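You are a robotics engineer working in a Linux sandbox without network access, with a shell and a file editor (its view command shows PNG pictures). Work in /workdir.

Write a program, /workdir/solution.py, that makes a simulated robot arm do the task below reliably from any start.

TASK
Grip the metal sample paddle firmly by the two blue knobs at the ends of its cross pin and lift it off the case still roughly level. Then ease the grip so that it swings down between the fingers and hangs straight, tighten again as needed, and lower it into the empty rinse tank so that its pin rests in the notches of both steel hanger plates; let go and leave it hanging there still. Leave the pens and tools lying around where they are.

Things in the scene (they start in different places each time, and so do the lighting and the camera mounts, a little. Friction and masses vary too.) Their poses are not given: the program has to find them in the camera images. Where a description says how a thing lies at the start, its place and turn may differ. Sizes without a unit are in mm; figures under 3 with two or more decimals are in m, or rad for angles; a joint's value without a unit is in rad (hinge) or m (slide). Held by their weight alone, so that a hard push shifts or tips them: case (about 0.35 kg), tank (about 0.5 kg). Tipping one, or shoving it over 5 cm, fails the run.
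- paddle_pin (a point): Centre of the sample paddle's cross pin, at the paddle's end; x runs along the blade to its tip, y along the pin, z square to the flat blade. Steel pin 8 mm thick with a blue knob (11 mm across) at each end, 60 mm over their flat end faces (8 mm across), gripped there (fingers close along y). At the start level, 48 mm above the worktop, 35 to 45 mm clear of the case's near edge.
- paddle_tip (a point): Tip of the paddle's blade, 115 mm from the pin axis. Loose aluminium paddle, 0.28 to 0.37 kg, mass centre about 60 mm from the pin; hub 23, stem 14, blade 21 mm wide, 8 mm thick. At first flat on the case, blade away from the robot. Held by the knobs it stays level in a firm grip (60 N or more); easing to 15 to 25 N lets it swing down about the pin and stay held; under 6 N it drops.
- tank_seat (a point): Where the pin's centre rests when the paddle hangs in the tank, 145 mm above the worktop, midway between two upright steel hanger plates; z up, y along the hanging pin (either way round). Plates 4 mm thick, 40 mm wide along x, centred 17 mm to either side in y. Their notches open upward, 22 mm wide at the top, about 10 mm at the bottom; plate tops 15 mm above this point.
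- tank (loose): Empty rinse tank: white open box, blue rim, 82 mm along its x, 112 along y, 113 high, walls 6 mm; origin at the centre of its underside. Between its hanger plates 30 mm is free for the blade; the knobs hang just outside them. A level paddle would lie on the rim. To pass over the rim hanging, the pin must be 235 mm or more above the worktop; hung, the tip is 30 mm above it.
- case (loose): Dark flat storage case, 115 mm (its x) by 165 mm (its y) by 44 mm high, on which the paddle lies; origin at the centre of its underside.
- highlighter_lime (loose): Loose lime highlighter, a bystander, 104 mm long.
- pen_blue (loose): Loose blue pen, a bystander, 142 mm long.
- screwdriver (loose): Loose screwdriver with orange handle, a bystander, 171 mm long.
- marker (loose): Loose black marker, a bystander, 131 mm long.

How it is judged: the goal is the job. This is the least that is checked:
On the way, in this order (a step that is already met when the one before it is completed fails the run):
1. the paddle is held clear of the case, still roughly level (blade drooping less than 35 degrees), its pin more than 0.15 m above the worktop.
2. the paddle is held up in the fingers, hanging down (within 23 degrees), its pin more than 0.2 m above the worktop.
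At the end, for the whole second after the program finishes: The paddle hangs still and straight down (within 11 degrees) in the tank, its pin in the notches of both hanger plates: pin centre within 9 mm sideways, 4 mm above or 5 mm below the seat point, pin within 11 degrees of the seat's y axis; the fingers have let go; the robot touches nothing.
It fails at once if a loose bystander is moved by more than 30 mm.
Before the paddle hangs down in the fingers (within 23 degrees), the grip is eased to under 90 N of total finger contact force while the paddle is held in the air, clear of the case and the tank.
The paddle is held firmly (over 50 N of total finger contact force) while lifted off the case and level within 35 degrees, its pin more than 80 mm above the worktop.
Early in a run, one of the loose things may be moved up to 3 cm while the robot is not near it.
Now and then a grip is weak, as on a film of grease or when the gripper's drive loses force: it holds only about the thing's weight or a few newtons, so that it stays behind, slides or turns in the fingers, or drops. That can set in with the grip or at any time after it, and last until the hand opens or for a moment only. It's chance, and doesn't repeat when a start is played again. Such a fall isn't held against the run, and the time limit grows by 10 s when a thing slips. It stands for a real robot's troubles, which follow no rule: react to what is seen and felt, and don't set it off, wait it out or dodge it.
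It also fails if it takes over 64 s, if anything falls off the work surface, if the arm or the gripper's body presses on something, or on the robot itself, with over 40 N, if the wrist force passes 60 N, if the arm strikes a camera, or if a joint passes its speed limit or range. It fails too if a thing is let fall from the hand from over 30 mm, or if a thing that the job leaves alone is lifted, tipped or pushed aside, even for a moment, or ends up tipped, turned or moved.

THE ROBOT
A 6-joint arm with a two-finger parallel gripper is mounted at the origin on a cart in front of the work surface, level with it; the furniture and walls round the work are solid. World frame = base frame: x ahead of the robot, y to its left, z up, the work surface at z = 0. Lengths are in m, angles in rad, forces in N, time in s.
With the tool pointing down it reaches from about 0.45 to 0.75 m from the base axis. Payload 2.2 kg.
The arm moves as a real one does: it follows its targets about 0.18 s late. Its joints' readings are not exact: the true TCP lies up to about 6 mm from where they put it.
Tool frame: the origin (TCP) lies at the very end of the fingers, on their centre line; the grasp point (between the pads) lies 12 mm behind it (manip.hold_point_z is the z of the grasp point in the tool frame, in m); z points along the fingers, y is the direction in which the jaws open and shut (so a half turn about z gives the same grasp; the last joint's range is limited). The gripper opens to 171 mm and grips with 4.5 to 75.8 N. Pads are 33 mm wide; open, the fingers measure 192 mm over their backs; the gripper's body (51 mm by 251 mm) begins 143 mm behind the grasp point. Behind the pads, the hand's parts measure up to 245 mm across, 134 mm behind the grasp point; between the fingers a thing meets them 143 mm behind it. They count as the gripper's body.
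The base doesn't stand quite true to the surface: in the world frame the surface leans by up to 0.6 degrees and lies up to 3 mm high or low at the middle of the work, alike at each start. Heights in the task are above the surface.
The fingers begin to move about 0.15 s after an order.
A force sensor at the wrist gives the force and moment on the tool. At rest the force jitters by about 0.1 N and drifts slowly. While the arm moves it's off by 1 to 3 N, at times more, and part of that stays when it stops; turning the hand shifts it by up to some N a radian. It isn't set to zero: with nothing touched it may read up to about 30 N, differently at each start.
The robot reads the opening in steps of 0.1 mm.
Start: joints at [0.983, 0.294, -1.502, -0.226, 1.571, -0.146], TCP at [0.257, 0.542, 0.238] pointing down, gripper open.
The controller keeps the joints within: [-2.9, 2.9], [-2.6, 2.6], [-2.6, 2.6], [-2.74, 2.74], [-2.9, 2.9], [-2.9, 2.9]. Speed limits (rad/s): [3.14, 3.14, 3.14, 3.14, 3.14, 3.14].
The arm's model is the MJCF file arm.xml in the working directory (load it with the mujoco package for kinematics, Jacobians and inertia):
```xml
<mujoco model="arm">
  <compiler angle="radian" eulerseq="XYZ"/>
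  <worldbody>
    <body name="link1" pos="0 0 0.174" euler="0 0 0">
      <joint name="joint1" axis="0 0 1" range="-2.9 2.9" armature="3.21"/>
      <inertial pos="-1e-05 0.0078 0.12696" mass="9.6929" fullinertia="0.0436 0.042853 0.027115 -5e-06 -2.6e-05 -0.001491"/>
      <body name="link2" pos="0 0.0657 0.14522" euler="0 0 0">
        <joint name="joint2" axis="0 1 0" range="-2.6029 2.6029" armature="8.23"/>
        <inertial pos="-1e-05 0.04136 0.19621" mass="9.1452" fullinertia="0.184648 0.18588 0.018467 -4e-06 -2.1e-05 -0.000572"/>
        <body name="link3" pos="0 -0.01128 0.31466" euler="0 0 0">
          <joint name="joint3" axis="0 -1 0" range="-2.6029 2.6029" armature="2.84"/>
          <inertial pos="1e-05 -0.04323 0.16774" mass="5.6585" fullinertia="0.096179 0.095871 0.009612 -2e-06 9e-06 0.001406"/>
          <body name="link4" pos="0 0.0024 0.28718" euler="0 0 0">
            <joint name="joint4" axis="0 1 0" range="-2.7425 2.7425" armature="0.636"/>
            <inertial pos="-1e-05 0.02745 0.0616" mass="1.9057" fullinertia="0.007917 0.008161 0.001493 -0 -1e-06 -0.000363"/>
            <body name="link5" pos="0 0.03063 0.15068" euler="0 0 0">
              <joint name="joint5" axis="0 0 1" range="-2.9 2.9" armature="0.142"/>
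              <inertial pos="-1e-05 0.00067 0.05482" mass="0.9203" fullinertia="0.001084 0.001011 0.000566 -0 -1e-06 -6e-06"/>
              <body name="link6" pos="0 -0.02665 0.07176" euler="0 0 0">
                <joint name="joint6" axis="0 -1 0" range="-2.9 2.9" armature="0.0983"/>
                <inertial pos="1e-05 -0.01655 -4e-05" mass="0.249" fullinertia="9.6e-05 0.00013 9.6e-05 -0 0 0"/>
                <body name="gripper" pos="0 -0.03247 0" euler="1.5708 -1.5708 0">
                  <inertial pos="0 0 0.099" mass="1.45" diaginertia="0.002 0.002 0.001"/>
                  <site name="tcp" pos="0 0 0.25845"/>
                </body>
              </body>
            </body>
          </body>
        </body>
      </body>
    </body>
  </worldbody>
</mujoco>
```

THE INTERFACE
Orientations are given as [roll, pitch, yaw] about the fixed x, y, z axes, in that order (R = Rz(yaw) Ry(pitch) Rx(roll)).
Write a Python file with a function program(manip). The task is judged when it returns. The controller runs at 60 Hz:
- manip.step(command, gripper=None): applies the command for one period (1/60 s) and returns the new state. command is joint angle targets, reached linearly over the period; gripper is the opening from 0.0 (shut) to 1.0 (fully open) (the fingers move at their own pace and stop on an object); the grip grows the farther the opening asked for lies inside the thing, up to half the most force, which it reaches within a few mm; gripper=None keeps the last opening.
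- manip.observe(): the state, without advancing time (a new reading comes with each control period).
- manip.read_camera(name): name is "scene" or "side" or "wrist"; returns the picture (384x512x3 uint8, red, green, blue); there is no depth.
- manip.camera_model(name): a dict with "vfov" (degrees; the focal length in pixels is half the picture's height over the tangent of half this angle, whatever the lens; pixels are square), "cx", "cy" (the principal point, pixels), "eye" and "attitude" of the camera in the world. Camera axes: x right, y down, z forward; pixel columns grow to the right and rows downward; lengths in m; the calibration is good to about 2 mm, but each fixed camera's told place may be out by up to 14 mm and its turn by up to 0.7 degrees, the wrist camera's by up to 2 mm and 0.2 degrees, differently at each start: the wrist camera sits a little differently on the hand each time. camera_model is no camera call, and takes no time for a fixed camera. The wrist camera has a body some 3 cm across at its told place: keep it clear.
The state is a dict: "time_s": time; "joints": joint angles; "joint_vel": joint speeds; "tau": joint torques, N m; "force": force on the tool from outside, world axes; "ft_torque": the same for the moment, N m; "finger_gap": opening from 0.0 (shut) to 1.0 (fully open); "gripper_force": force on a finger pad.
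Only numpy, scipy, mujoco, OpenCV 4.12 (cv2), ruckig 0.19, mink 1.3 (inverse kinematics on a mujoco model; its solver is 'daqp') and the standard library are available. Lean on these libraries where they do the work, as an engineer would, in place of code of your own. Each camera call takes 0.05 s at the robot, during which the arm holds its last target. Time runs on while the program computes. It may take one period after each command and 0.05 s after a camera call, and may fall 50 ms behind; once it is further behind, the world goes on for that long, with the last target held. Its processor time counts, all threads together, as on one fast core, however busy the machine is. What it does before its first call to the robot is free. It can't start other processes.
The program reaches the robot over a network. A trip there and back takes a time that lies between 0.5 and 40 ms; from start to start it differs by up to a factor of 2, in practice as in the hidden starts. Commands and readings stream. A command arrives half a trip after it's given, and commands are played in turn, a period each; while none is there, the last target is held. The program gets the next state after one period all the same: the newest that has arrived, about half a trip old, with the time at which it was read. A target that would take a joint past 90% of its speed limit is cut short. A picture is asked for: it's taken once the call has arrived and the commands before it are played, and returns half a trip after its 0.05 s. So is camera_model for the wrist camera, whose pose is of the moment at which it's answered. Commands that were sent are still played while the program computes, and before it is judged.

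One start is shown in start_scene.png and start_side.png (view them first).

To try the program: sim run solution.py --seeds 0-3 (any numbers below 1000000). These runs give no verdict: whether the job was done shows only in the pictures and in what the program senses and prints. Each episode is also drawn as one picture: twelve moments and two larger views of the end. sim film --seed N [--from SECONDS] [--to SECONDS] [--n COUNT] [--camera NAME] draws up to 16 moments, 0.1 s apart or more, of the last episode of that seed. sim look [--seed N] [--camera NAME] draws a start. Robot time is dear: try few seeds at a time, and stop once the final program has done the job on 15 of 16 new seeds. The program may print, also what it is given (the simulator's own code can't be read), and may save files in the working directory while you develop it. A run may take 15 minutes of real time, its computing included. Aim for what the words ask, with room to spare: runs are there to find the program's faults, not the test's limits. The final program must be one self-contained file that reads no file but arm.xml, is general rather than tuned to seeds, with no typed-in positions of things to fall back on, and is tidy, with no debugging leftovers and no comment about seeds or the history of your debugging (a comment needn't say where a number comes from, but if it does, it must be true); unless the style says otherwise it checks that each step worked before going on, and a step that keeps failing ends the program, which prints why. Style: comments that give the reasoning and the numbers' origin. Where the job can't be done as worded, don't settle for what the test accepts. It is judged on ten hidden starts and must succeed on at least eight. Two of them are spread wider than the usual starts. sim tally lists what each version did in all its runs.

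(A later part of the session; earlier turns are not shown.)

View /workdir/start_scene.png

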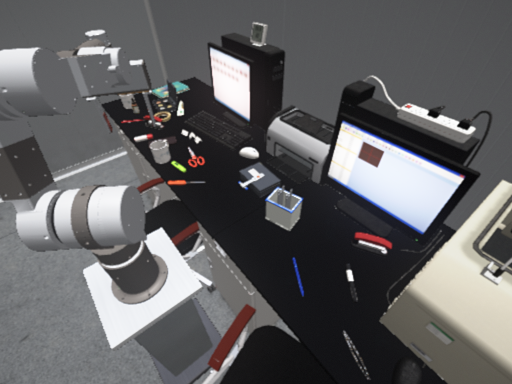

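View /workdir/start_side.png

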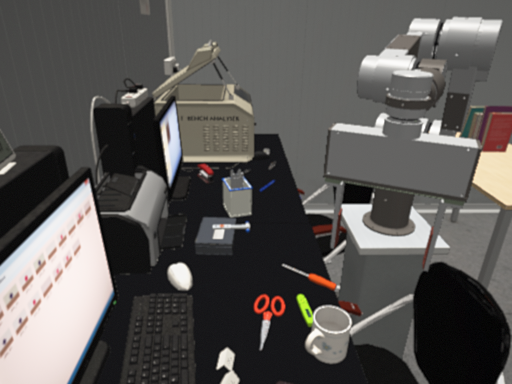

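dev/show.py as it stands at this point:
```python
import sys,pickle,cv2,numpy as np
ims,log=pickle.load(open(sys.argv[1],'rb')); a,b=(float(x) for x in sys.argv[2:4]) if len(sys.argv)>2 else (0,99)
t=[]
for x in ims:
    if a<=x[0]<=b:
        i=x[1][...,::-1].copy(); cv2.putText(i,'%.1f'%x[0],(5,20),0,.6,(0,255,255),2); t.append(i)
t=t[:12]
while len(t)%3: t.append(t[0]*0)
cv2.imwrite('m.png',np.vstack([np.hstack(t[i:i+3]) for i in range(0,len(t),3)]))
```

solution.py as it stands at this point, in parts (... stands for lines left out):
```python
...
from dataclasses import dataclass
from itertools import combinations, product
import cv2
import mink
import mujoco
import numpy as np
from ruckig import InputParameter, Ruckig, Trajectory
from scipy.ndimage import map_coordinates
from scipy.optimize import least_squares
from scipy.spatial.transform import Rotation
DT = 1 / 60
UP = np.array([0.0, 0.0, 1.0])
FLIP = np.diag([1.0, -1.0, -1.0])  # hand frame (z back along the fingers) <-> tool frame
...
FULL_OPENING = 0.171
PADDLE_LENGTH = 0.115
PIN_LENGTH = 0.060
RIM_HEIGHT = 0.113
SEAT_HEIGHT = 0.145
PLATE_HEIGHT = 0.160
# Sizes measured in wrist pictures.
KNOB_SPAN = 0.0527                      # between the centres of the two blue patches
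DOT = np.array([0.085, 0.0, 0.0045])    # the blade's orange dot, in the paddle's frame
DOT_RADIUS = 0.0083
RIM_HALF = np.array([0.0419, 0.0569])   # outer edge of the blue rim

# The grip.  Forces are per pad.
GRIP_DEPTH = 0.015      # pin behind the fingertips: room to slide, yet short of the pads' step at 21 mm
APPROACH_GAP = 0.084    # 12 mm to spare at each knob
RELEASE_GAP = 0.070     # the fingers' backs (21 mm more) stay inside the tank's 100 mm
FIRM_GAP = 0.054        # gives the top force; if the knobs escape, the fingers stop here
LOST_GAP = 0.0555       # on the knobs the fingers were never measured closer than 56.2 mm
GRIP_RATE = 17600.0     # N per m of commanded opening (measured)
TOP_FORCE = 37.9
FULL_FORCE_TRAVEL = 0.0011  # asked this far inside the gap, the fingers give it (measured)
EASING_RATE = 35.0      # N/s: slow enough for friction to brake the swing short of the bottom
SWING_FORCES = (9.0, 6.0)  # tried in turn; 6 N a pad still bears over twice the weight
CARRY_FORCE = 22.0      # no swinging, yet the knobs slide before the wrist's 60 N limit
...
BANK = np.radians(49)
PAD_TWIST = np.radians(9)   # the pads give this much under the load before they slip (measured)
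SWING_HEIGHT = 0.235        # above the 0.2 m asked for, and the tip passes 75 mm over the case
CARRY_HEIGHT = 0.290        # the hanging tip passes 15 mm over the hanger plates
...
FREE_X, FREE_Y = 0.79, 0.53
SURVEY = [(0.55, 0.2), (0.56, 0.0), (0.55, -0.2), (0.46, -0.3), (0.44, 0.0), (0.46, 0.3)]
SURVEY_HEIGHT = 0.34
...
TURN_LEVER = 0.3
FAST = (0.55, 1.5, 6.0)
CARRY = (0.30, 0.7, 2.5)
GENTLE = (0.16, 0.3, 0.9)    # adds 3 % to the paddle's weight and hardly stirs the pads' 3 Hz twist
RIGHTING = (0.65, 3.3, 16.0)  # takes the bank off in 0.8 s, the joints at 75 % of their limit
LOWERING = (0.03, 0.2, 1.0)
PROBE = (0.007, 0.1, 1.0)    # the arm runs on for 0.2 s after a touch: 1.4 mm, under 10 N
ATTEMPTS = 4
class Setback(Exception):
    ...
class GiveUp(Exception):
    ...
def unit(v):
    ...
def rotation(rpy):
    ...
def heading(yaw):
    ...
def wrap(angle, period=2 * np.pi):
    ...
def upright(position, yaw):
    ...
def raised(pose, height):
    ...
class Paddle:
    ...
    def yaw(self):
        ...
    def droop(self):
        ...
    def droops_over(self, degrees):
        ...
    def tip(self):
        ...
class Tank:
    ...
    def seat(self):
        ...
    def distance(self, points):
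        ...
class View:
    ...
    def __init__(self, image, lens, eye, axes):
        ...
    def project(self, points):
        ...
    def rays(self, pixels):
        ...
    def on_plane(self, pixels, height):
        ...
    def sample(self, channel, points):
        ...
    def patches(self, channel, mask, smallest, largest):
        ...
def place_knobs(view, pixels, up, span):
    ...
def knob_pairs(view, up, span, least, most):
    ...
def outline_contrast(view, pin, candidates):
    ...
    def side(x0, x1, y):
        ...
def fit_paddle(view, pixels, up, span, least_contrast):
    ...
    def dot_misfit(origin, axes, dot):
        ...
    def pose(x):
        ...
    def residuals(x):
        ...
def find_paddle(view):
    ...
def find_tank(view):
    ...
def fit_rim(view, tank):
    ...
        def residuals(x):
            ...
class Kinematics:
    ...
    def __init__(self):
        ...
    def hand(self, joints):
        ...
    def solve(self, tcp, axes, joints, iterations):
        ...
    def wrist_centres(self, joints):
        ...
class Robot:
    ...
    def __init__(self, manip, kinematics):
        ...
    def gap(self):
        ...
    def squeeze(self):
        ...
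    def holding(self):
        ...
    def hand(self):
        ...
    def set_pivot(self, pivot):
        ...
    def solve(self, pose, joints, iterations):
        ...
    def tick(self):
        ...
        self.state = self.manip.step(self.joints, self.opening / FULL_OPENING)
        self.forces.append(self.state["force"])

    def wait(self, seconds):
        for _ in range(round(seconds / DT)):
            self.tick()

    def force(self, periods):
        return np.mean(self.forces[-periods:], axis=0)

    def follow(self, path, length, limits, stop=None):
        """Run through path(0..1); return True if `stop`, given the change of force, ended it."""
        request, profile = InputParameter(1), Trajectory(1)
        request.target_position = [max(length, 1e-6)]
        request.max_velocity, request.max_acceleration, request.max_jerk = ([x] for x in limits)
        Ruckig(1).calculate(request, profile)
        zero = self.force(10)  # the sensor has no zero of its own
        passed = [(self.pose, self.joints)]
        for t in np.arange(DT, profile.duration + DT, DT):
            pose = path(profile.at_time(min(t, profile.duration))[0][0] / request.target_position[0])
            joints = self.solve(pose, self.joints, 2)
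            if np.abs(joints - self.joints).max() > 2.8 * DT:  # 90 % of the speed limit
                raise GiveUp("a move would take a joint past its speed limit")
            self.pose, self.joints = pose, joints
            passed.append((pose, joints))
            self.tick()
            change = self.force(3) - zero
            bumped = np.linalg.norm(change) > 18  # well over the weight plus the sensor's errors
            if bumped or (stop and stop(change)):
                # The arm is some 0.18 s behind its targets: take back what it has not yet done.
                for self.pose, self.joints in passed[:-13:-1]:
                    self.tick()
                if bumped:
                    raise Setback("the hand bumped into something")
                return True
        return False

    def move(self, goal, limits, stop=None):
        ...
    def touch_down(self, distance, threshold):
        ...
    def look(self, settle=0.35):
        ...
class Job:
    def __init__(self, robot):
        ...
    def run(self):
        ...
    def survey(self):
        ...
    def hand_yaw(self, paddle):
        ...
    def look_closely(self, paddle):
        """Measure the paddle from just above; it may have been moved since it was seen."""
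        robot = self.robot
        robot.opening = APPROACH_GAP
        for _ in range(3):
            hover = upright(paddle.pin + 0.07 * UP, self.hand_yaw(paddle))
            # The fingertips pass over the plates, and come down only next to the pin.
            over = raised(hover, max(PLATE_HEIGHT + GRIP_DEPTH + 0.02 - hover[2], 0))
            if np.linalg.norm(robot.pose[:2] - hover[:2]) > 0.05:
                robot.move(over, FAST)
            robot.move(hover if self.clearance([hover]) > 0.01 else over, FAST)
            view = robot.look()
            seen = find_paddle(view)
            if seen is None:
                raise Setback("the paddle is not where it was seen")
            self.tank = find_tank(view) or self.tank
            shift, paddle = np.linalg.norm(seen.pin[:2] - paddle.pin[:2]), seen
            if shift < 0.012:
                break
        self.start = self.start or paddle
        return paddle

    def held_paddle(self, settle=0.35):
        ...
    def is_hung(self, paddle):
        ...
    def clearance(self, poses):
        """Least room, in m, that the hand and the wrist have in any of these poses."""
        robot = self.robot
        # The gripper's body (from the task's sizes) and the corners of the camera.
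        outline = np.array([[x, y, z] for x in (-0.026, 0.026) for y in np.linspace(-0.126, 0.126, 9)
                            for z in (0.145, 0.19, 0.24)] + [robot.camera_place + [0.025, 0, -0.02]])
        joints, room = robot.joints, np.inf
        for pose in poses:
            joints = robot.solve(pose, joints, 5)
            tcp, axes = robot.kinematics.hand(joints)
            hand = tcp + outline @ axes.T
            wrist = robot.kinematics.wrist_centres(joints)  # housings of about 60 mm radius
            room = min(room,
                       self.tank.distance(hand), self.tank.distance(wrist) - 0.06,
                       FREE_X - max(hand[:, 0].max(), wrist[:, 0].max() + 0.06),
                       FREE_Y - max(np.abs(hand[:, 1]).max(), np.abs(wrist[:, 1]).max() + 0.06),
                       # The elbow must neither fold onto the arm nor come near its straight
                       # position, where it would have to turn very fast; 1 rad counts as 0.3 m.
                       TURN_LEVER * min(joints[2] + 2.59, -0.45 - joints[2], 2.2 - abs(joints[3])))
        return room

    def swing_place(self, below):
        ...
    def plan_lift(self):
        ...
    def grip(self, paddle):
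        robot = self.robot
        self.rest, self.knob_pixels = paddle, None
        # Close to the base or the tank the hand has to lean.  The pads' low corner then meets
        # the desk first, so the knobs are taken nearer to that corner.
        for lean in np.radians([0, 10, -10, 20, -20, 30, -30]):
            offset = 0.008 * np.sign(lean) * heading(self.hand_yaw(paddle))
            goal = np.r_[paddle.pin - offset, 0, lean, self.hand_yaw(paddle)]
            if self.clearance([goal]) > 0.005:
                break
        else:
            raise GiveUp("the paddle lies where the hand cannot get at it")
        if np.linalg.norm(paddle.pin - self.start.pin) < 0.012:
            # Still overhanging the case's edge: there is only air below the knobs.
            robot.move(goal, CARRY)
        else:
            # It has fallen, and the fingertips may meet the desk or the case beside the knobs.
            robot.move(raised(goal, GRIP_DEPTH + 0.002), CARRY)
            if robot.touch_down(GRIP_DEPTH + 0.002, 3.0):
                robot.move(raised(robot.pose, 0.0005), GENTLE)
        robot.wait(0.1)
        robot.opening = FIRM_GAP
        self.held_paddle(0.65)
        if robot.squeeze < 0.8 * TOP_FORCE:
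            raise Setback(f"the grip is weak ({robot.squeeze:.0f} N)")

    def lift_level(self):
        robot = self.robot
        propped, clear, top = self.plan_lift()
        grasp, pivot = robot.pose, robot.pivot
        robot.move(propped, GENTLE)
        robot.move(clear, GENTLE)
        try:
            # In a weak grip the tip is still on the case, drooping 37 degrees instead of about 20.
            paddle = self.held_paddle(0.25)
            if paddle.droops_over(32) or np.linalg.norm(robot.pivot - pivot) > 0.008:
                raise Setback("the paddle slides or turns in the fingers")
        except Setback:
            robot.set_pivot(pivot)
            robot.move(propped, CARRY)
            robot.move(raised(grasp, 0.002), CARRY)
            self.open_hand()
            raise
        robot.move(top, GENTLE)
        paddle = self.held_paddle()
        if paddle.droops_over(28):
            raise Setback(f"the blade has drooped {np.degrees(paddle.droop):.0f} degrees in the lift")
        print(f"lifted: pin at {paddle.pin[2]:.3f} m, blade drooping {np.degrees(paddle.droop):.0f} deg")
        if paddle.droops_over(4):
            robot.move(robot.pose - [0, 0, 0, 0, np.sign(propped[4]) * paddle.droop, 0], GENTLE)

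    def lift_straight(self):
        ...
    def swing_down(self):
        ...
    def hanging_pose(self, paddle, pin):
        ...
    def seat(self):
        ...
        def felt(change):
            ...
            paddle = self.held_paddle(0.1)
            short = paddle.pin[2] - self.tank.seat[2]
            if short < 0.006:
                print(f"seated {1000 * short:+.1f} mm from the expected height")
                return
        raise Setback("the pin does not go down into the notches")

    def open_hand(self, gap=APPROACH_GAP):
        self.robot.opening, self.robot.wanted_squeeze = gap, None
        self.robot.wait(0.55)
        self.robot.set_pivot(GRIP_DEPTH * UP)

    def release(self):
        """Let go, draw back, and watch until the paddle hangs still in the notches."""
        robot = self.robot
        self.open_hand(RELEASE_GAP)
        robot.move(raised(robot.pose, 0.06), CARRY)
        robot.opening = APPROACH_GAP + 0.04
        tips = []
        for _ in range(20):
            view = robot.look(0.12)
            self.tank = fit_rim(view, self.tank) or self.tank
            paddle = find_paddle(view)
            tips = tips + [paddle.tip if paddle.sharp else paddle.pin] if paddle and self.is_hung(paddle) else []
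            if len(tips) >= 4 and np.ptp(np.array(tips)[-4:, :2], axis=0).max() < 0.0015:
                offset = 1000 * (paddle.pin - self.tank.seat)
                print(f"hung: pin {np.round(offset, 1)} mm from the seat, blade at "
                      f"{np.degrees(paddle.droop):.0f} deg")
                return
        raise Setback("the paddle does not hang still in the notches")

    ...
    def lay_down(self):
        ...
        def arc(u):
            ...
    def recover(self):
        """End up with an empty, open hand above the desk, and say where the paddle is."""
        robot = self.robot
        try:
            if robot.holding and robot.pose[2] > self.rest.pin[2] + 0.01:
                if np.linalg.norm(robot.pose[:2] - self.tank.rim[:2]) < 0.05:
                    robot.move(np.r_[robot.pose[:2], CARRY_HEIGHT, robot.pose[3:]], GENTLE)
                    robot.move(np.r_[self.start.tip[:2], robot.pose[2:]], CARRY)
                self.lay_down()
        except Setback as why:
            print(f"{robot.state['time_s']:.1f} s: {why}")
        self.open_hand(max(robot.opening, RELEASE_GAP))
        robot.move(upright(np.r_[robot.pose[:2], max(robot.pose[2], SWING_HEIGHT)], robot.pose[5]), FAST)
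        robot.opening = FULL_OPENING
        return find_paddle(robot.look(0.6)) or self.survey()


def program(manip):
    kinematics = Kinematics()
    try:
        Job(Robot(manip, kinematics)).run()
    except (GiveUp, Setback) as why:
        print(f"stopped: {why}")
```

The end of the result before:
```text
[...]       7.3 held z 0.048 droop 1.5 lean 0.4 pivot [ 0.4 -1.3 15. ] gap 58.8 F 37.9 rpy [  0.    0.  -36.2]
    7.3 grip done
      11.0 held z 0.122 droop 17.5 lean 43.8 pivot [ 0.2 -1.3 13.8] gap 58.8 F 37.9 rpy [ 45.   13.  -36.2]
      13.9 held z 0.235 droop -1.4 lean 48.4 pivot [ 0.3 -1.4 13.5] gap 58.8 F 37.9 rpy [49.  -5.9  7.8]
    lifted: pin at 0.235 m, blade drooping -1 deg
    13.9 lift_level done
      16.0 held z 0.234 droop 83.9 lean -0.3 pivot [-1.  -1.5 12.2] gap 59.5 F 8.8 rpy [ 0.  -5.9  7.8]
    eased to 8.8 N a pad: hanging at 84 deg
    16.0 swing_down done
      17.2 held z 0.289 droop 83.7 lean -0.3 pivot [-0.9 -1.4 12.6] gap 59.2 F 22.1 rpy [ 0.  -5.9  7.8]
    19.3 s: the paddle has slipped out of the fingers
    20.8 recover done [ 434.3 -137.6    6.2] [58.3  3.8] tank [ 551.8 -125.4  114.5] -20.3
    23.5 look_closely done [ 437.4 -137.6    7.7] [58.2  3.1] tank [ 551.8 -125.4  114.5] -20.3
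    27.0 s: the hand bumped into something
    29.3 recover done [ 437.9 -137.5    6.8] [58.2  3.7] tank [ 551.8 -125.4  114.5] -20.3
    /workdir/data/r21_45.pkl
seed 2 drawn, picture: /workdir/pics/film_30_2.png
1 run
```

```bash
cd /workdir; python dev/show.py data/r20_411.pkl 12 30; cp m.png m2.png; python dev/show.py data/r21_45.pkl 19 30; python - <<'E'
import pickle,sys,numpy as np; sys.path.insert(0,'.')
from solution import *
np.set_printoptions(precision=1,suppress=True,linewidth=150); K=Kinematics()
ims,log=pickle.load(open('data/r21_45.pkl','rb'))
for c,g,s in log[::3]:
    if 25.6<s['time_s']<27.3 or s['time_s']>29.2: print('%.2f'%s['time_s'],K.hand(c)[0]*1000,K.hand(s['joints'])[0]*1000,s['force'],np.round(s['joints'],2).tolist(),'%.0f'%(s['finger_gap']*171))
ims,log=pickle.load(open('data/r20_411.pkl','rb'))
for c,g,s in log[::3]:
    if 11.8<s['time_s']<13: print('%.2f cmd %.2f gap %.2f F %.1f'%(s['time_s'],g*171,s['finger_gap']*171,s['gripper_force']))
E
```

View /workdir/m2.png

View /workdir/m.png

```text
25.64 [ 437.4 -137.6    4. ] [ 437.4 -137.6    5.4] [ -0.4  -2.9 -11. ] [-0.5, 0.48, -2.37, -1.28, 1.57, -1.51] 84
25.69 [ 437.4 -137.6    3.6] [ 437.4 -137.7    5. ] [ -0.3  -3.2 -10.8] [-0.5, 0.48, -2.37, -1.28, 1.57, -1.51] 84
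25.74 [ 437.4 -137.6    3.3] [ 437.4 -137.6    4.7] [ -0.4  -3.  -10.8] [-0.5, 0.48, -2.37, -1.28, 1.57, -1.51] 84
25.79 [ 437.4 -137.6    2.9] [ 437.4 -137.6    4.3] [ -0.6  -3.1 -11.2] [-0.5, 0.49, -2.37, -1.29, 1.57, -1.51] 84
25.84 [ 437.4 -137.6    2.6] [ 437.4 -137.6    4. ] [ -0.3  -2.9 -11.4] [-0.5, 0.49, -2.37, -1.29, 1.57, -1.51] 84
25.89 [ 437.4 -137.6    2.2] [ 437.4 -137.6    3.6] [ -0.1  -2.9 -11.4] [-0.5, 0.49, -2.37, -1.29, 1.57, -1.51] 84
25.94 [ 437.4 -137.6    1.9] [ 437.4 -137.6    3.3] [ -0.3  -3.1 -11.2] [-0.5, 0.49, -2.37, -1.29, 1.57, -1.51] 84
25.99 [ 437.4 -137.6    1.5] [ 437.4 -137.6    2.9] [ -0.1  -3.3 -11.5] [-0.5, 0.49, -2.37, -1.29, 1.57, -1.51] 84
26.04 [ 437.4 -137.6    1.2] [ 437.4 -137.6    2.6] [ -0.5  -2.9 -11.2] [-0.5, 0.49, -2.37, -1.29, 1.57, -1.51] 84
26.09 [ 437.4 -137.6    0.8] [ 437.4 -137.6    2.2] [ -0.4  -3.4 -10.9] [-0.5, 0.49, -2.37, -1.3, 1.57, -1.51] 84
26.14 [ 437.4 -137.6    0.5] [ 437.4 -137.6    1.9] [ -0.5  -3.  -11.4] [-0.5, 0.5, -2.37, -1.3, 1.57, -1.51] 84
26.19 [ 437.4 -137.6    0.1] [ 437.4 -137.6    1.5] [ -0.3  -3.2 -11.3] [-0.5, 0.5, -2.37, -1.3, 1.57, -1.51] 84
26.24 [ 437.4 -137.6   -0.2] [ 437.4 -137.6    1.2] [ -0.3  -3.1 -11.3] [-0.5, 0.5, -2.37, -1.3, 1.57, -1.51] 84
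26.29 [ 437.4 -137.6   -0.6] [ 437.4 -137.6    0.8] [ -1.3  -2.7 -10.2] [-0.5, 0.5, -2.37, -1.3, 1.57, -1.51] 84
26.34 [ 437.4 -137.6   -0.8] [ 437.5 -137.7    0.7] [-3.9 -1.6 -5.8] [-0.5, 0.5, -2.37, -1.3, 1.57, -1.51] 84
26.39 [ 437.4 -137.6   -0.5] [ 437.9 -137.9    0.7] [-6.1 -0.5 -1.1] [-0.5, 0.5, -2.37, -1.31, 1.57, -1.51] 84
26.44 [ 437.4 -137.6   -0.1] [ 437.9 -137.9    0.7] [-11.6   2.1  10.4] [-0.5, 0.5, -2.37, -1.31, 1.57, -1.51] 84
26.49 [ 437.4 -137.6    0.2] [ 437.9 -137.9    0.6] [-14.    2.9  15.1] [-0.5, 0.5, -2.37, -1.31, 1.57, -1.51] 84
26.54 [ 437.4 -137.6    0.5] [ 438.  -137.9    0.7] [-13.3   2.6  13.9] [-0.5, 0.5, -2.37, -1.31, 1.57, -1.51] 84
26.59 [ 437.4 -137.6    0.5] [ 437.9 -137.9    0.6] [-12.4   2.3  13. ] [-0.5, 0.5, -2.37, -1.31, 1.57, -1.51] 84
26.64 [ 437.4 -137.6    0.7] [ 438.  -137.9    0.7] [-8.8  0.6  6.2] [-0.5, 0.5, -2.37, -1.31, 1.57, -1.51] 84
26.69 [ 437.4 -137.6    0.9] [ 438.  -137.9    0.7] [-5.6 -0.9  0.1] [-0.5, 0.5, -2.37, -1.31, 1.57, -1.51] 84
26.74 [ 437.4 -137.6    1. ] [ 438.  -137.9    0.7] [-2.5 -2.6 -4.9] [-0.5, 0.5, -2.37, -1.31, 1.57, -1.51] 84
26.79 [ 437.4 -137.6    1. ] [ 438.  -137.9    0.8] [-0.2 -3.7 -8.9] [-0.5, 0.5, -2.37, -1.31, 1.57, -1.51] 84
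26.84 [ 437.4 -137.6    0.9] [ 437.9 -137.8    0.8] [ 0.5 -4.  -9.8] [-0.5, 0.5, -2.37, -1.3, 1.57, -1.51] 84
26.89 [ 437.4 -137.6    0.8] [ 437.7 -137.7    0.8] [ 0.5 -3.8 -9.6] [-0.5, 0.5, -2.37, -1.3, 1.57, -1.51] 84
26.94 [ 437.4 -137.6    0.6] [ 437.6 -137.7    0.8] [  0.1  -3.7 -10.1] [-0.5, 0.5, -2.37, -1.3, 1.57, -1.51] 84
26.99 [ 437.4 -137.6    0.5] [ 437.6 -137.6    0.8] [  0.   -3.4 -10. ] [-0.5, 0.5, -2.37, -1.3, 1.57, -1.51] 84
27.04 [ 437.4 -137.6    0.5] [ 437.5 -137.6    0.8] [ 0.2 -3.5 -9.7] [-0.5, 0.5, -2.37, -1.3, 1.57, -1.51] 84
27.09 [ 437.4 -137.6    0.5] [ 437.6 -137.6    0.8] [ 0.2 -3.8 -9.7] [-0.5, 0.5, -2.37, -1.3, 1.57, -1.51] 84
27.14 [ 437.4 -137.6    0.5] [ 437.6 -137.6    0.8] [ 0.3 -3.5 -9.9] [-0.5, 0.5, -2.37, -1.3, 1.57, -1.51] 84
27.19 [ 437.4 -137.6    0.5] [ 437.6 -137.6    0.8] [ 0.5 -3.6 -9.9] [-0.5, 0.5, -2.37, -1.3, 1.57, -1.51] 84
27.24 [ 437.4 -137.6    0.5] [ 437.6 -137.6    0.8] [ 0.2 -3.6 -9.9] [-0.5, 0.5, -2.37, -1.3, 1.57, -1.51] 84
27.29 [ 437.4 -137.6    0.5] [ 437.5 -137.6    0.8] [ 0.3 -3.5 -9.6] [-0.5, 0.5, -2.37, -1.3, 1.57, -1.51] 84
29.32 [ 437.4 -137.6  220. ] [ 437.2 -137.5  219.7] [ -0.3  -3.1 -11.8] [-0.5, -0.14, -2.04, -0.33, 1.57, -1.51] 148
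29.38 [ 437.4 -137.6  219.4] [ 437.2 -137.5  219.8] [ -0.4  -2.9 -11.3] [-0.5, -0.14, -2.04, -0.33, 1.57, -1.51] 155
29.43 [ 437.4 -137.6  217.6] [ 437.3 -137.5  219.8] [ -0.2  -3.1 -11.5] [-0.5, -0.14, -2.04, -0.33, 1.57, -1.51] 161
29.48 [ 437.4 -137.6  213.8] [ 437.3 -137.5  219.8] [ -0.4  -2.8 -11.4] [-0.5, -0.14, -2.04, -0.33, 1.57, -1.51] 167
29.52 [ 437.4 -137.6  207.3] [ 437.4 -137.5  219.8] [ -0.6  -2.8 -11.4] [-0.5, -0.14, -2.04, -0.33, 1.57, -1.51] 167
29.57 [ 437.4 -137.6  197.5] [ 438.3 -138.   219.7] [ -0.2  -3.2 -10.3] [-0.5, -0.14, -2.04, -0.34, 1.57, -1.51] 163
29.62 [ 437.5 -137.6  184.8] [ 439.  -138.4  217.8] [-0.1 -4.2 -9.6] [-0.5, -0.14, -2.05, -0.35, 1.57, -1.51] 157
29.68 [ 437.5 -137.6  170. ] [ 439.4 -138.6  213.2] [-1.2 -3.  -8.8] [-0.5, -0.13, -2.06, -0.37, 1.57, -1.51] 151
29.73 [ 437.6 -137.6  153.9] [ 439.6 -138.7  206. ] [-0.6 -1.7 -8.4] [-0.5, -0.12, -2.08, -0.4, 1.57, -1.51] 145
29.77 [ 437.6 -137.5  137.3] [ 440.  -138.9  196.3] [-1.1 -2.5 -9.8] [-0.5, -0.1, -2.11, -0.44, 1.57, -1.51] 139
29.82 [ 437.7 -137.5  120.7] [ 440.3 -139.   184.1] [ -0.6  -2.7 -11.8] [-0.5, -0.08, -2.14, -0.49, 1.57, -1.51] 132
29.88 [ 437.7 -137.5  105.1] [ 440.4 -139.1  169.8] [ -0.8  -4.5 -10.3] [-0.5, -0.06, -2.17, -0.55, 1.57, -1.51] 126
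29.93 [ 437.8 -137.5   91.2] [ 440.4 -139.1  154.1] [ -1.4  -6.  -12.2] [-0.5, -0.02, -2.2, -0.61, 1.57, -1.51] 120
29.98 [ 437.8 -137.5   79.7] [ 440.1 -139.   137.8] [ -1.9  -5.4 -11.3] [-0.5, 0.02, -2.23, -0.68, 1.57, -1.51] 113
30.02 [ 437.8 -137.5   71.3] [ 439.8 -138.8  121.7] [ -0.6  -4.6 -12.5] [-0.5, 0.06, -2.26, -0.75, 1.57, -1.51] 107
11.85 cmd 54.00 gap 58.82 F 37.9
11.90 cmd 59.40 gap 58.82 F 37.9
11.95 cmd 59.40 gap 58.82 F 37.9
12.00 cmd 59.40 gap 58.82 F 37.9
12.05 cmd 59.40 gap 58.82 F 37.9
12.10 cmd 59.40 gap 59.29 F 14.7
12.15 cmd 59.40 gap 59.52 F 10.2
12.20 cmd 59.40 gap 59.52 F 7.8
12.25 cmd 59.40 gap 59.52 F 5.4
12.30 cmd 59.40 gap 59.41 F 0.3
12.35 cmd 59.40 gap 59.41 F 0.0
12.40 cmd 59.40 gap 59.41 F 0.0
12.45 cmd 59.40 gap 59.41 F 0.0
12.50 cmd 54.00 gap 59.41 F 0.0
12.55 cmd 54.00 gap 59.41 F 0.0
12.60 cmd 54.00 gap 59.41 F 0.0
12.65 cmd 54.00 gap 59.41 F 0.0
12.70 cmd 54.00 gap 57.89 F 0.0
12.75 cmd 54.00 gap 55.32 F 0.0
12.80 cmd 54.00 gap 54.51 F 0.0
12.85 cmd 54.00 gap 54.15 F 0.0
12.90 cmd 54.00 gap 54.04 F 0.0
```

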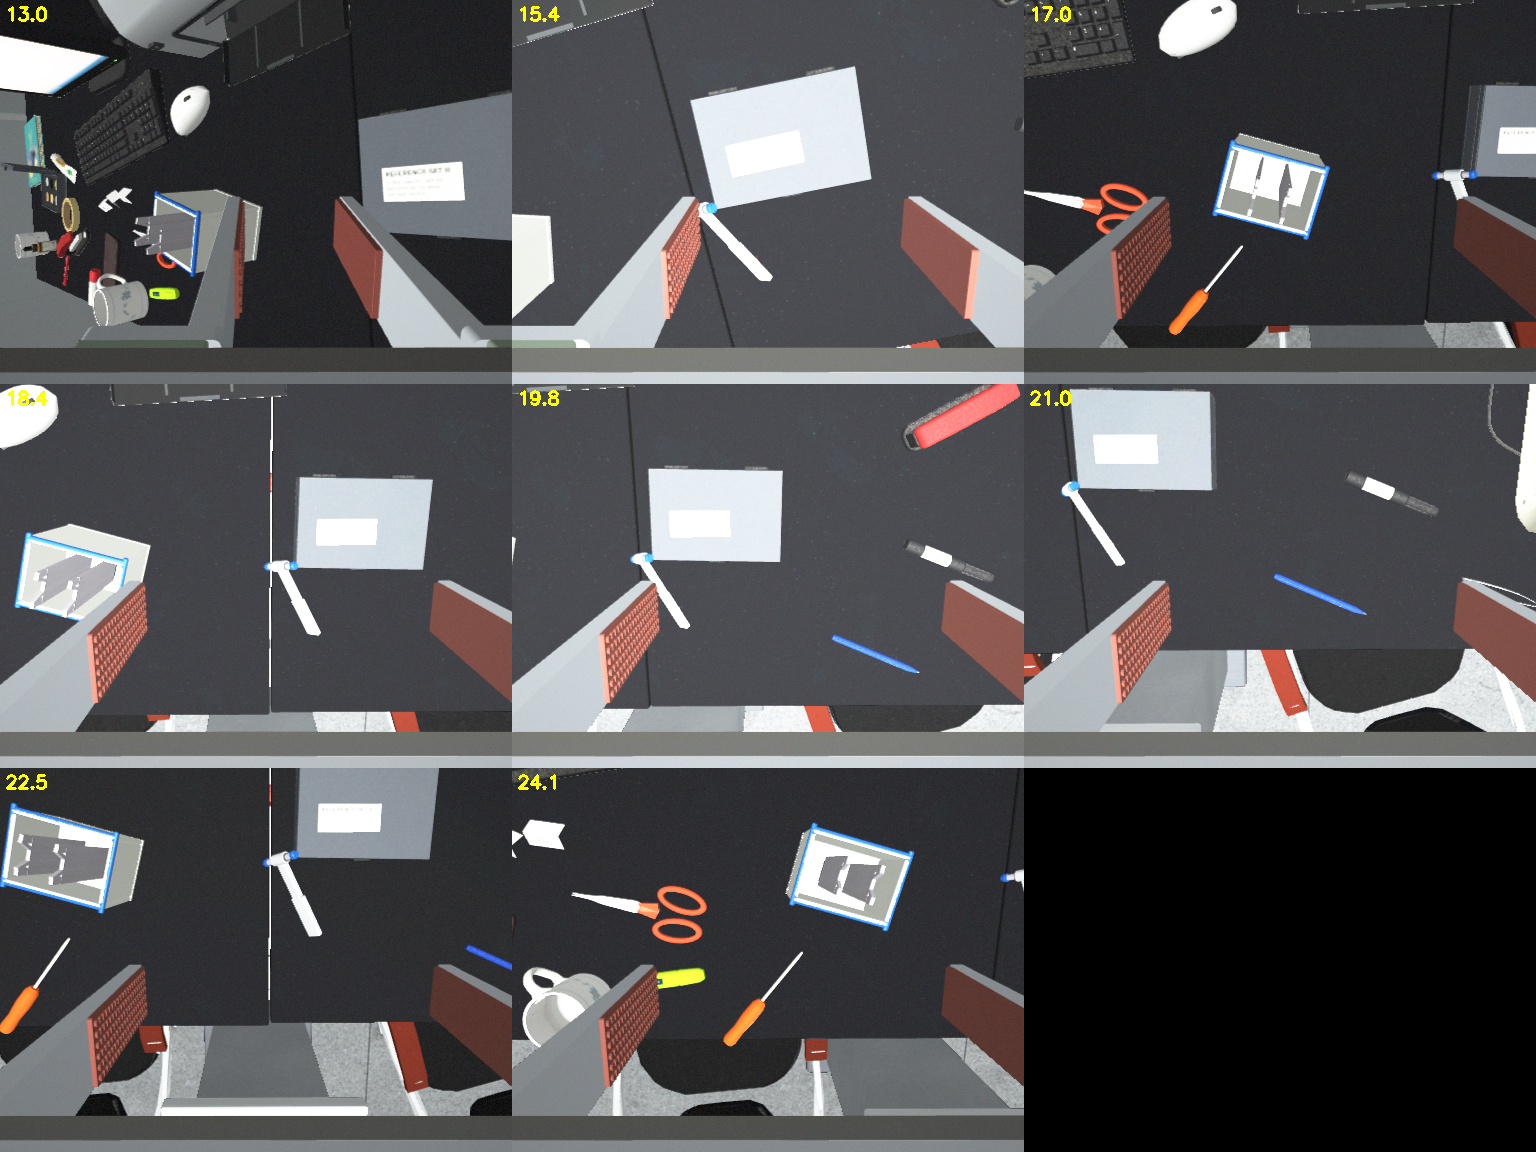

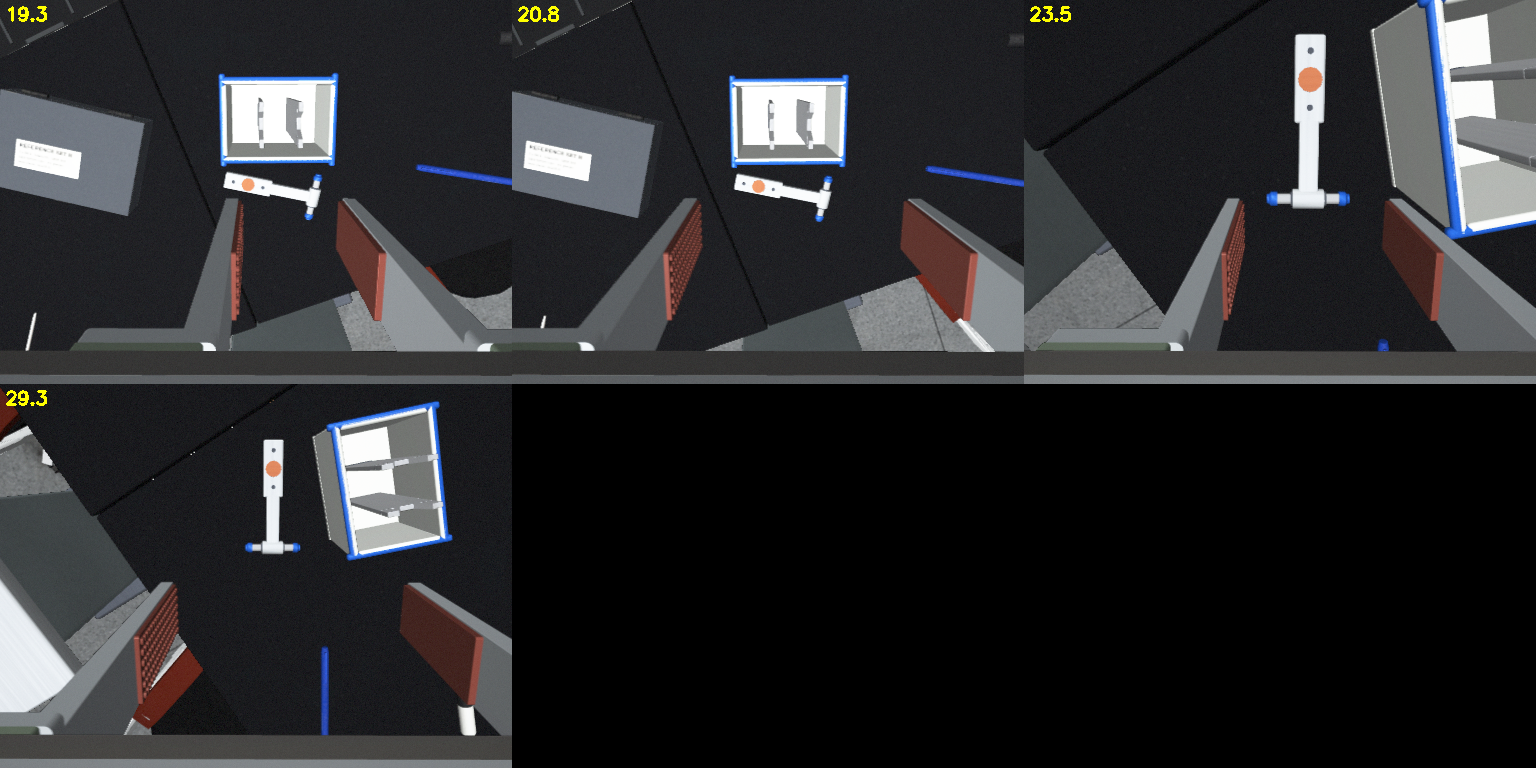

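```bash
cd /workdir; python - <<'E'
s=open('solution.py').read()
def rep(a,b):
    global s
    assert s.count(a)>=1,a
    s=s.replace(a,b)
def between(a,b,new):
    global s
    i=s.index(a); j=s.index(b,i); s=s[:i]+new+s[j:]
rep("GRIP_DEPTH = 0.015 ","GRIP_DEPTH = 0.017 ")
rep("RELEASE_GAP = 0.070     # the fingers' backs (21 mm more) stay inside the tank's 100 mm","NARROW_GAP = 0.070      # 5 mm to spare, for tight places")
rep("RELEASE_GAP","NARROW_GAP")
between("PROBE = (","\nATTEMPTS","PROBE = (0.005, 0.1, 1.0)    # the arm runs on 1 mm after a touch; on the desk that is about 18 N\n")
rep("""                    self.tick()
                if bumped:""","""                    self.tick()
                self.wait(0.45)
                if bumped:""")
rep('''    def force(self, periods):''','''    def set_gap(self, gap):
        """Bring the empty fingers to this gap, and wait until they are there."""
        self.opening, self.wanted_squeeze = gap, None
        for _ in range(round(1.5 / DT)):
            if abs(self.gap - gap) < 0.001:
                return
            self.tick()

    def force(self, periods):''')
between("        # The gripper's body (from","        joints, room =",'''        # The gripper's body and the fingers' backs (from the task's sizes), and the camera.
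        back = robot.opening / 2 + 0.011
        outline = np.array([*product((-0.026, 0.026), np.linspace(-0.126, 0.126, 9), (0.145, 0.19, 0.24)),
                            *product((-0.017, 0, 0.017), (-back, back), (0, 0.05, 0.1)),
                            robot.camera_place + [0.025, 0, -0.02]])
''')
between("        robot.opening = APPROACH_GAP\n        for _ in range(3):","            view = robot.look()",'''        robot.opening = APPROACH_GAP
        for _ in range(3):
            hover = upright(paddle.pin + 0.07 * UP, self.hand_yaw(paddle))
            # The fingertips pass over the plates, and come down only where there is room.
            over = raised(hover, max(PLATE_HEIGHT + GRIP_DEPTH + 0.025 - hover[2], 0))
            if np.linalg.norm(robot.pose[:2] - hover[:2]) > 0.04 or abs(robot.pose[5] - hover[5]) > 0.3:
                robot.move(over, FAST)
            robot.set_gap(APPROACH_GAP)
            robot.move(hover if self.clearance([hover]) > 0.015 else over, FAST)
''')
between("        # Close to the base or the tank the hand","        robot.wait(0.1)",'''        fallen = np.linalg.norm(paddle.pin - self.start.pin) > 0.012
        robot.set_gap(NARROW_GAP if fallen else APPROACH_GAP)
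        # Close to the base or the tank the hand has to lean.  The pads' low corner then meets
        # the desk first, so the knobs are taken nearer to that corner.
        for lean in np.radians([0, 10, -10, 20, -20, 30, -30]):
            offset = 0.008 * np.sign(lean) * heading(self.hand_yaw(paddle))
            goal = np.r_[paddle.pin - offset, 0, lean, self.hand_yaw(paddle)]
            above = raised(goal, robot.pose[2] - goal[2])
            if self.clearance([goal, (goal + above) / 2, above]) > 0.002:
                break
        else:
            raise GiveUp("the paddle lies where the hand cannot get at it")
        if fallen:
            # The fingertips may meet the desk or the case beside the knobs.
            robot.move(above, CARRY)
            robot.move(raised(goal, GRIP_DEPTH - 0.001), CARRY)
            if robot.touch_down(GRIP_DEPTH - 0.001, 2.0):
                robot.move(raised(robot.pose, 0.0005), GENTLE)
        else:
            robot.move(goal, CARRY)  # over the case's edge there is only air below the knobs
''')
rep("""        self.robot.opening, self.robot.wanted_squeeze = gap, None
        self.robot.wait(0.55)
""","""        self.robot.set_gap(gap)
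        self.robot.wait(0.15)
""")
rep("""    def open_hand(self, gap=APPROACH_GAP):
        self.robot.set_gap(gap)""","""    def open_hand(self):
        self.robot.set_gap(NARROW_GAP)""")
rep("self.open_hand(NARROW_GAP)","self.open_hand()"); rep("self.open_hand(max(robot.opening, NARROW_GAP))","self.open_hand()")
between("        robot.move(upright(np.r_[robot.pose[:2], max(robot.pose[2], SWING_HEIGHT)]","\n\ndef program",'''        robot.move(upright(np.r_[robot.pose[:2], max(robot.pose[2], SWING_HEIGHT)], robot.pose[5]), FAST)
        return find_paddle(robot.look()) or self.survey()
''')
open('solution.py','w').write(s)
E
echo "dict(phase='lift_level',delay=4.6,dur=0.7,gap=0.0589,scene=1)" > dev/cfg.txt; sim run dev/wrap.py --seeds 3
echo "dict(phase='seat',delay=1.9,dur=0.6,gap=0.063)" > dev/cfg.txt; sim run dev/wrap.py --seeds 2
```

```text
seed 3: ran (52.08 s, 0.06 s of it while the program computed)
  peaks (forces smoothed over 0.04 s; joint_speed as a share of its limit): {'wrist_N': 42.37, 'joint_speed': 0.55}
  printed:
    3.2 survey done [ 475.4 -124.1   47.7] [-2.3  1.8] tank [498.6 235.7 114.7] -15.5
    5.5 look_closely done [ 476.6 -123.6   49.4] [-2.5  3.1] tank [498.6 235.7 114.7] -15.5
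      7.3 held z 0.050 droop 0.9 lean 0.4 pivot [ 0.1 -0.9 17.1] gap 58.8 F 37.9 rpy [ 0.   0.  -2.5]
    7.3 grip done
      10.9 held z 0.124 droop 17.3 lean 44.0 pivot [-0.2 -0.9 16.1] gap 58.8 F 37.9 rpy [45.  13.  -2.5]
      13.0 held z 0.235 droop 38.7 lean -49.2 pivot [ 0.6 -0.8 17.1] gap 58.0 F 37.9 rpy [ 49.   -5.9 -12.2]
    lifted: pin at 0.235 m, blade drooping 39 deg
    13.0 lift_level done
      15.5 held z 0.236 droop 44.2 lean 0.9 pivot [ 0.9 -0.8 17.5] gap 58.9 F 9.3 rpy [  0.   -5.9 -12.2]
      16.7 held z 0.236 droop 44.2 lean 0.9 pivot [ 0.8 -0.8 17.1] gap 59.2 F 6.4 rpy [  0.   -5.9 -12.2]
    eased to 6.4 N a pad: hanging at 44 deg
    16.7 swing_down done
      18.0 held z 0.290 droop 85.6 lean -0.9 pivot [ 1.1 -0.8 18. ] gap 58.5 F 21.8 rpy [  0.   -5.9 -12.2]
      20.4 held z 0.291 droop 39.2 lean 0.9 pivot [ 0.7 -0.9 17.4] gap 58.5 F 22.0 rpy [ 0.  -5.8 -6.4]
    23.4 s: the paddle has slipped out of the fingers
    24.9 recover done [619.3 246.6   1.7] [28.4  1. ] tank [518.4 227.1 112.5] -15.4
    26.4 look_closely done [617.4 246.   -1. ] [ 32.8 -46. ] tank [518.4 227.1 112.5] -15.4
    31.2 s: the knobs cannot be made out in the fingers
    31.8 s: the knobs cannot be made out in the fingers
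    33.8 recover done [618.  244.9  -2.5] [ 33.1 -47. ] tank [518.4 227.1 112.5] -15.4
    35.2 look_closely done [618.1 244.7  -2.3] [ 33.4 -47. ] tank [518.4 227.1 112.5] -15.4
    39.6 s: the knobs cannot be made out in the fingers
    40.3 s: the knobs cannot be made out in the fingers
    42.3 recover done [619.2 243.   -2.5] [ 34.6 -47. ] tank [518.4 227.1 112.5] -15.4
    43.7 look_closely done [619.3 242.9  -2.3] [ 34.6 -47. ] tank [518.4 227.1 112.5] -15.4
    48.0 s: the knobs cannot be made out in the fingers
    48.6 s: the paddle has slipped out of the fingers
    50.7 recover done [620.2 240.9  -2.9] [ 35.3 -47. ] tank [518.4 227.1 112.5] -15.4
    stopped: the paddle is not hung after 4 attempts
    /workdir/data/r22_411.pkl
seed 3 drawn, picture: /workdir/pics/film_31_3.png
1 run
seed 2: ran (29.71 s)
  peaks (forces smoothed over 0.04 s; joint_speed as a share of its limit): {'wrist_N': 5.15, 'joint_speed': 0.57}
  printed:
    3.2 survey done [513.9 177.   44.9] [-35.9   2.5] tank [ 551.8 -125.4  114.5] -20.2
    5.5 look_closely done [513.3 175.3  47.7] [-36.1   2.6] tank [ 551.8 -125.4  114.5] -20.2
      7.3 held z 0.048 droop 1.4 lean 0.3 pivot [ 0.5 -1.3 16.9] gap 58.8 F 37.9 rpy [  0.    0.  -36.1]
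    7.3 grip done
      11.0 held z 0.122 droop 17.5 lean 43.8 pivot [ 0.3 -1.3 15.7] gap 58.8 F 37.9 rpy [ 45.   13.  -36.1]
      13.9 held z 0.235 droop -1.5 lean 48.2 pivot [ 0.3 -1.3 15.4] gap 58.8 F 37.9 rpy [49.  -5.9  7.8]
    lifted: pin at 0.235 m, blade drooping -2 deg
    13.9 lift_level done
      16.1 held z 0.234 droop 84.2 lean -0.3 pivot [-1.  -1.5 14.3] gap 59.5 F 8.8 rpy [ 0.  -5.9  7.8]
    eased to 8.8 N a pad: hanging at 84 deg
    16.1 swing_down done
      17.3 held z 0.289 droop 86.4 lean -0.4 pivot [-1.  -1.4 14.3] gap 59.2 F 22.1 rpy [ 0.  -5.9  7.8]
    19.3 s: the paddle has slipped out of the fingers
    26.2 survey done [ 461.1 -141.8   10.7] [68.3  3.6] tank [ 551.8 -125.4  114.5] -20.2
    26.2 recover done [ 461.1 -141.8   10.7] [68.3  3.6] tank [ 551.8 -125.4  114.5] -20.2
    28.0 look_closely done [ 461.7 -141.1    7.4] [68.2  5.1] tank [ 553.4 -125.   112.7] -20.3
    stopped: the paddle lies where the hand cannot get at it
    /workdir/data/r23_45.pkl
seed 2 drawn, picture: /workdir/pics/film_32_2.png
1 run
```

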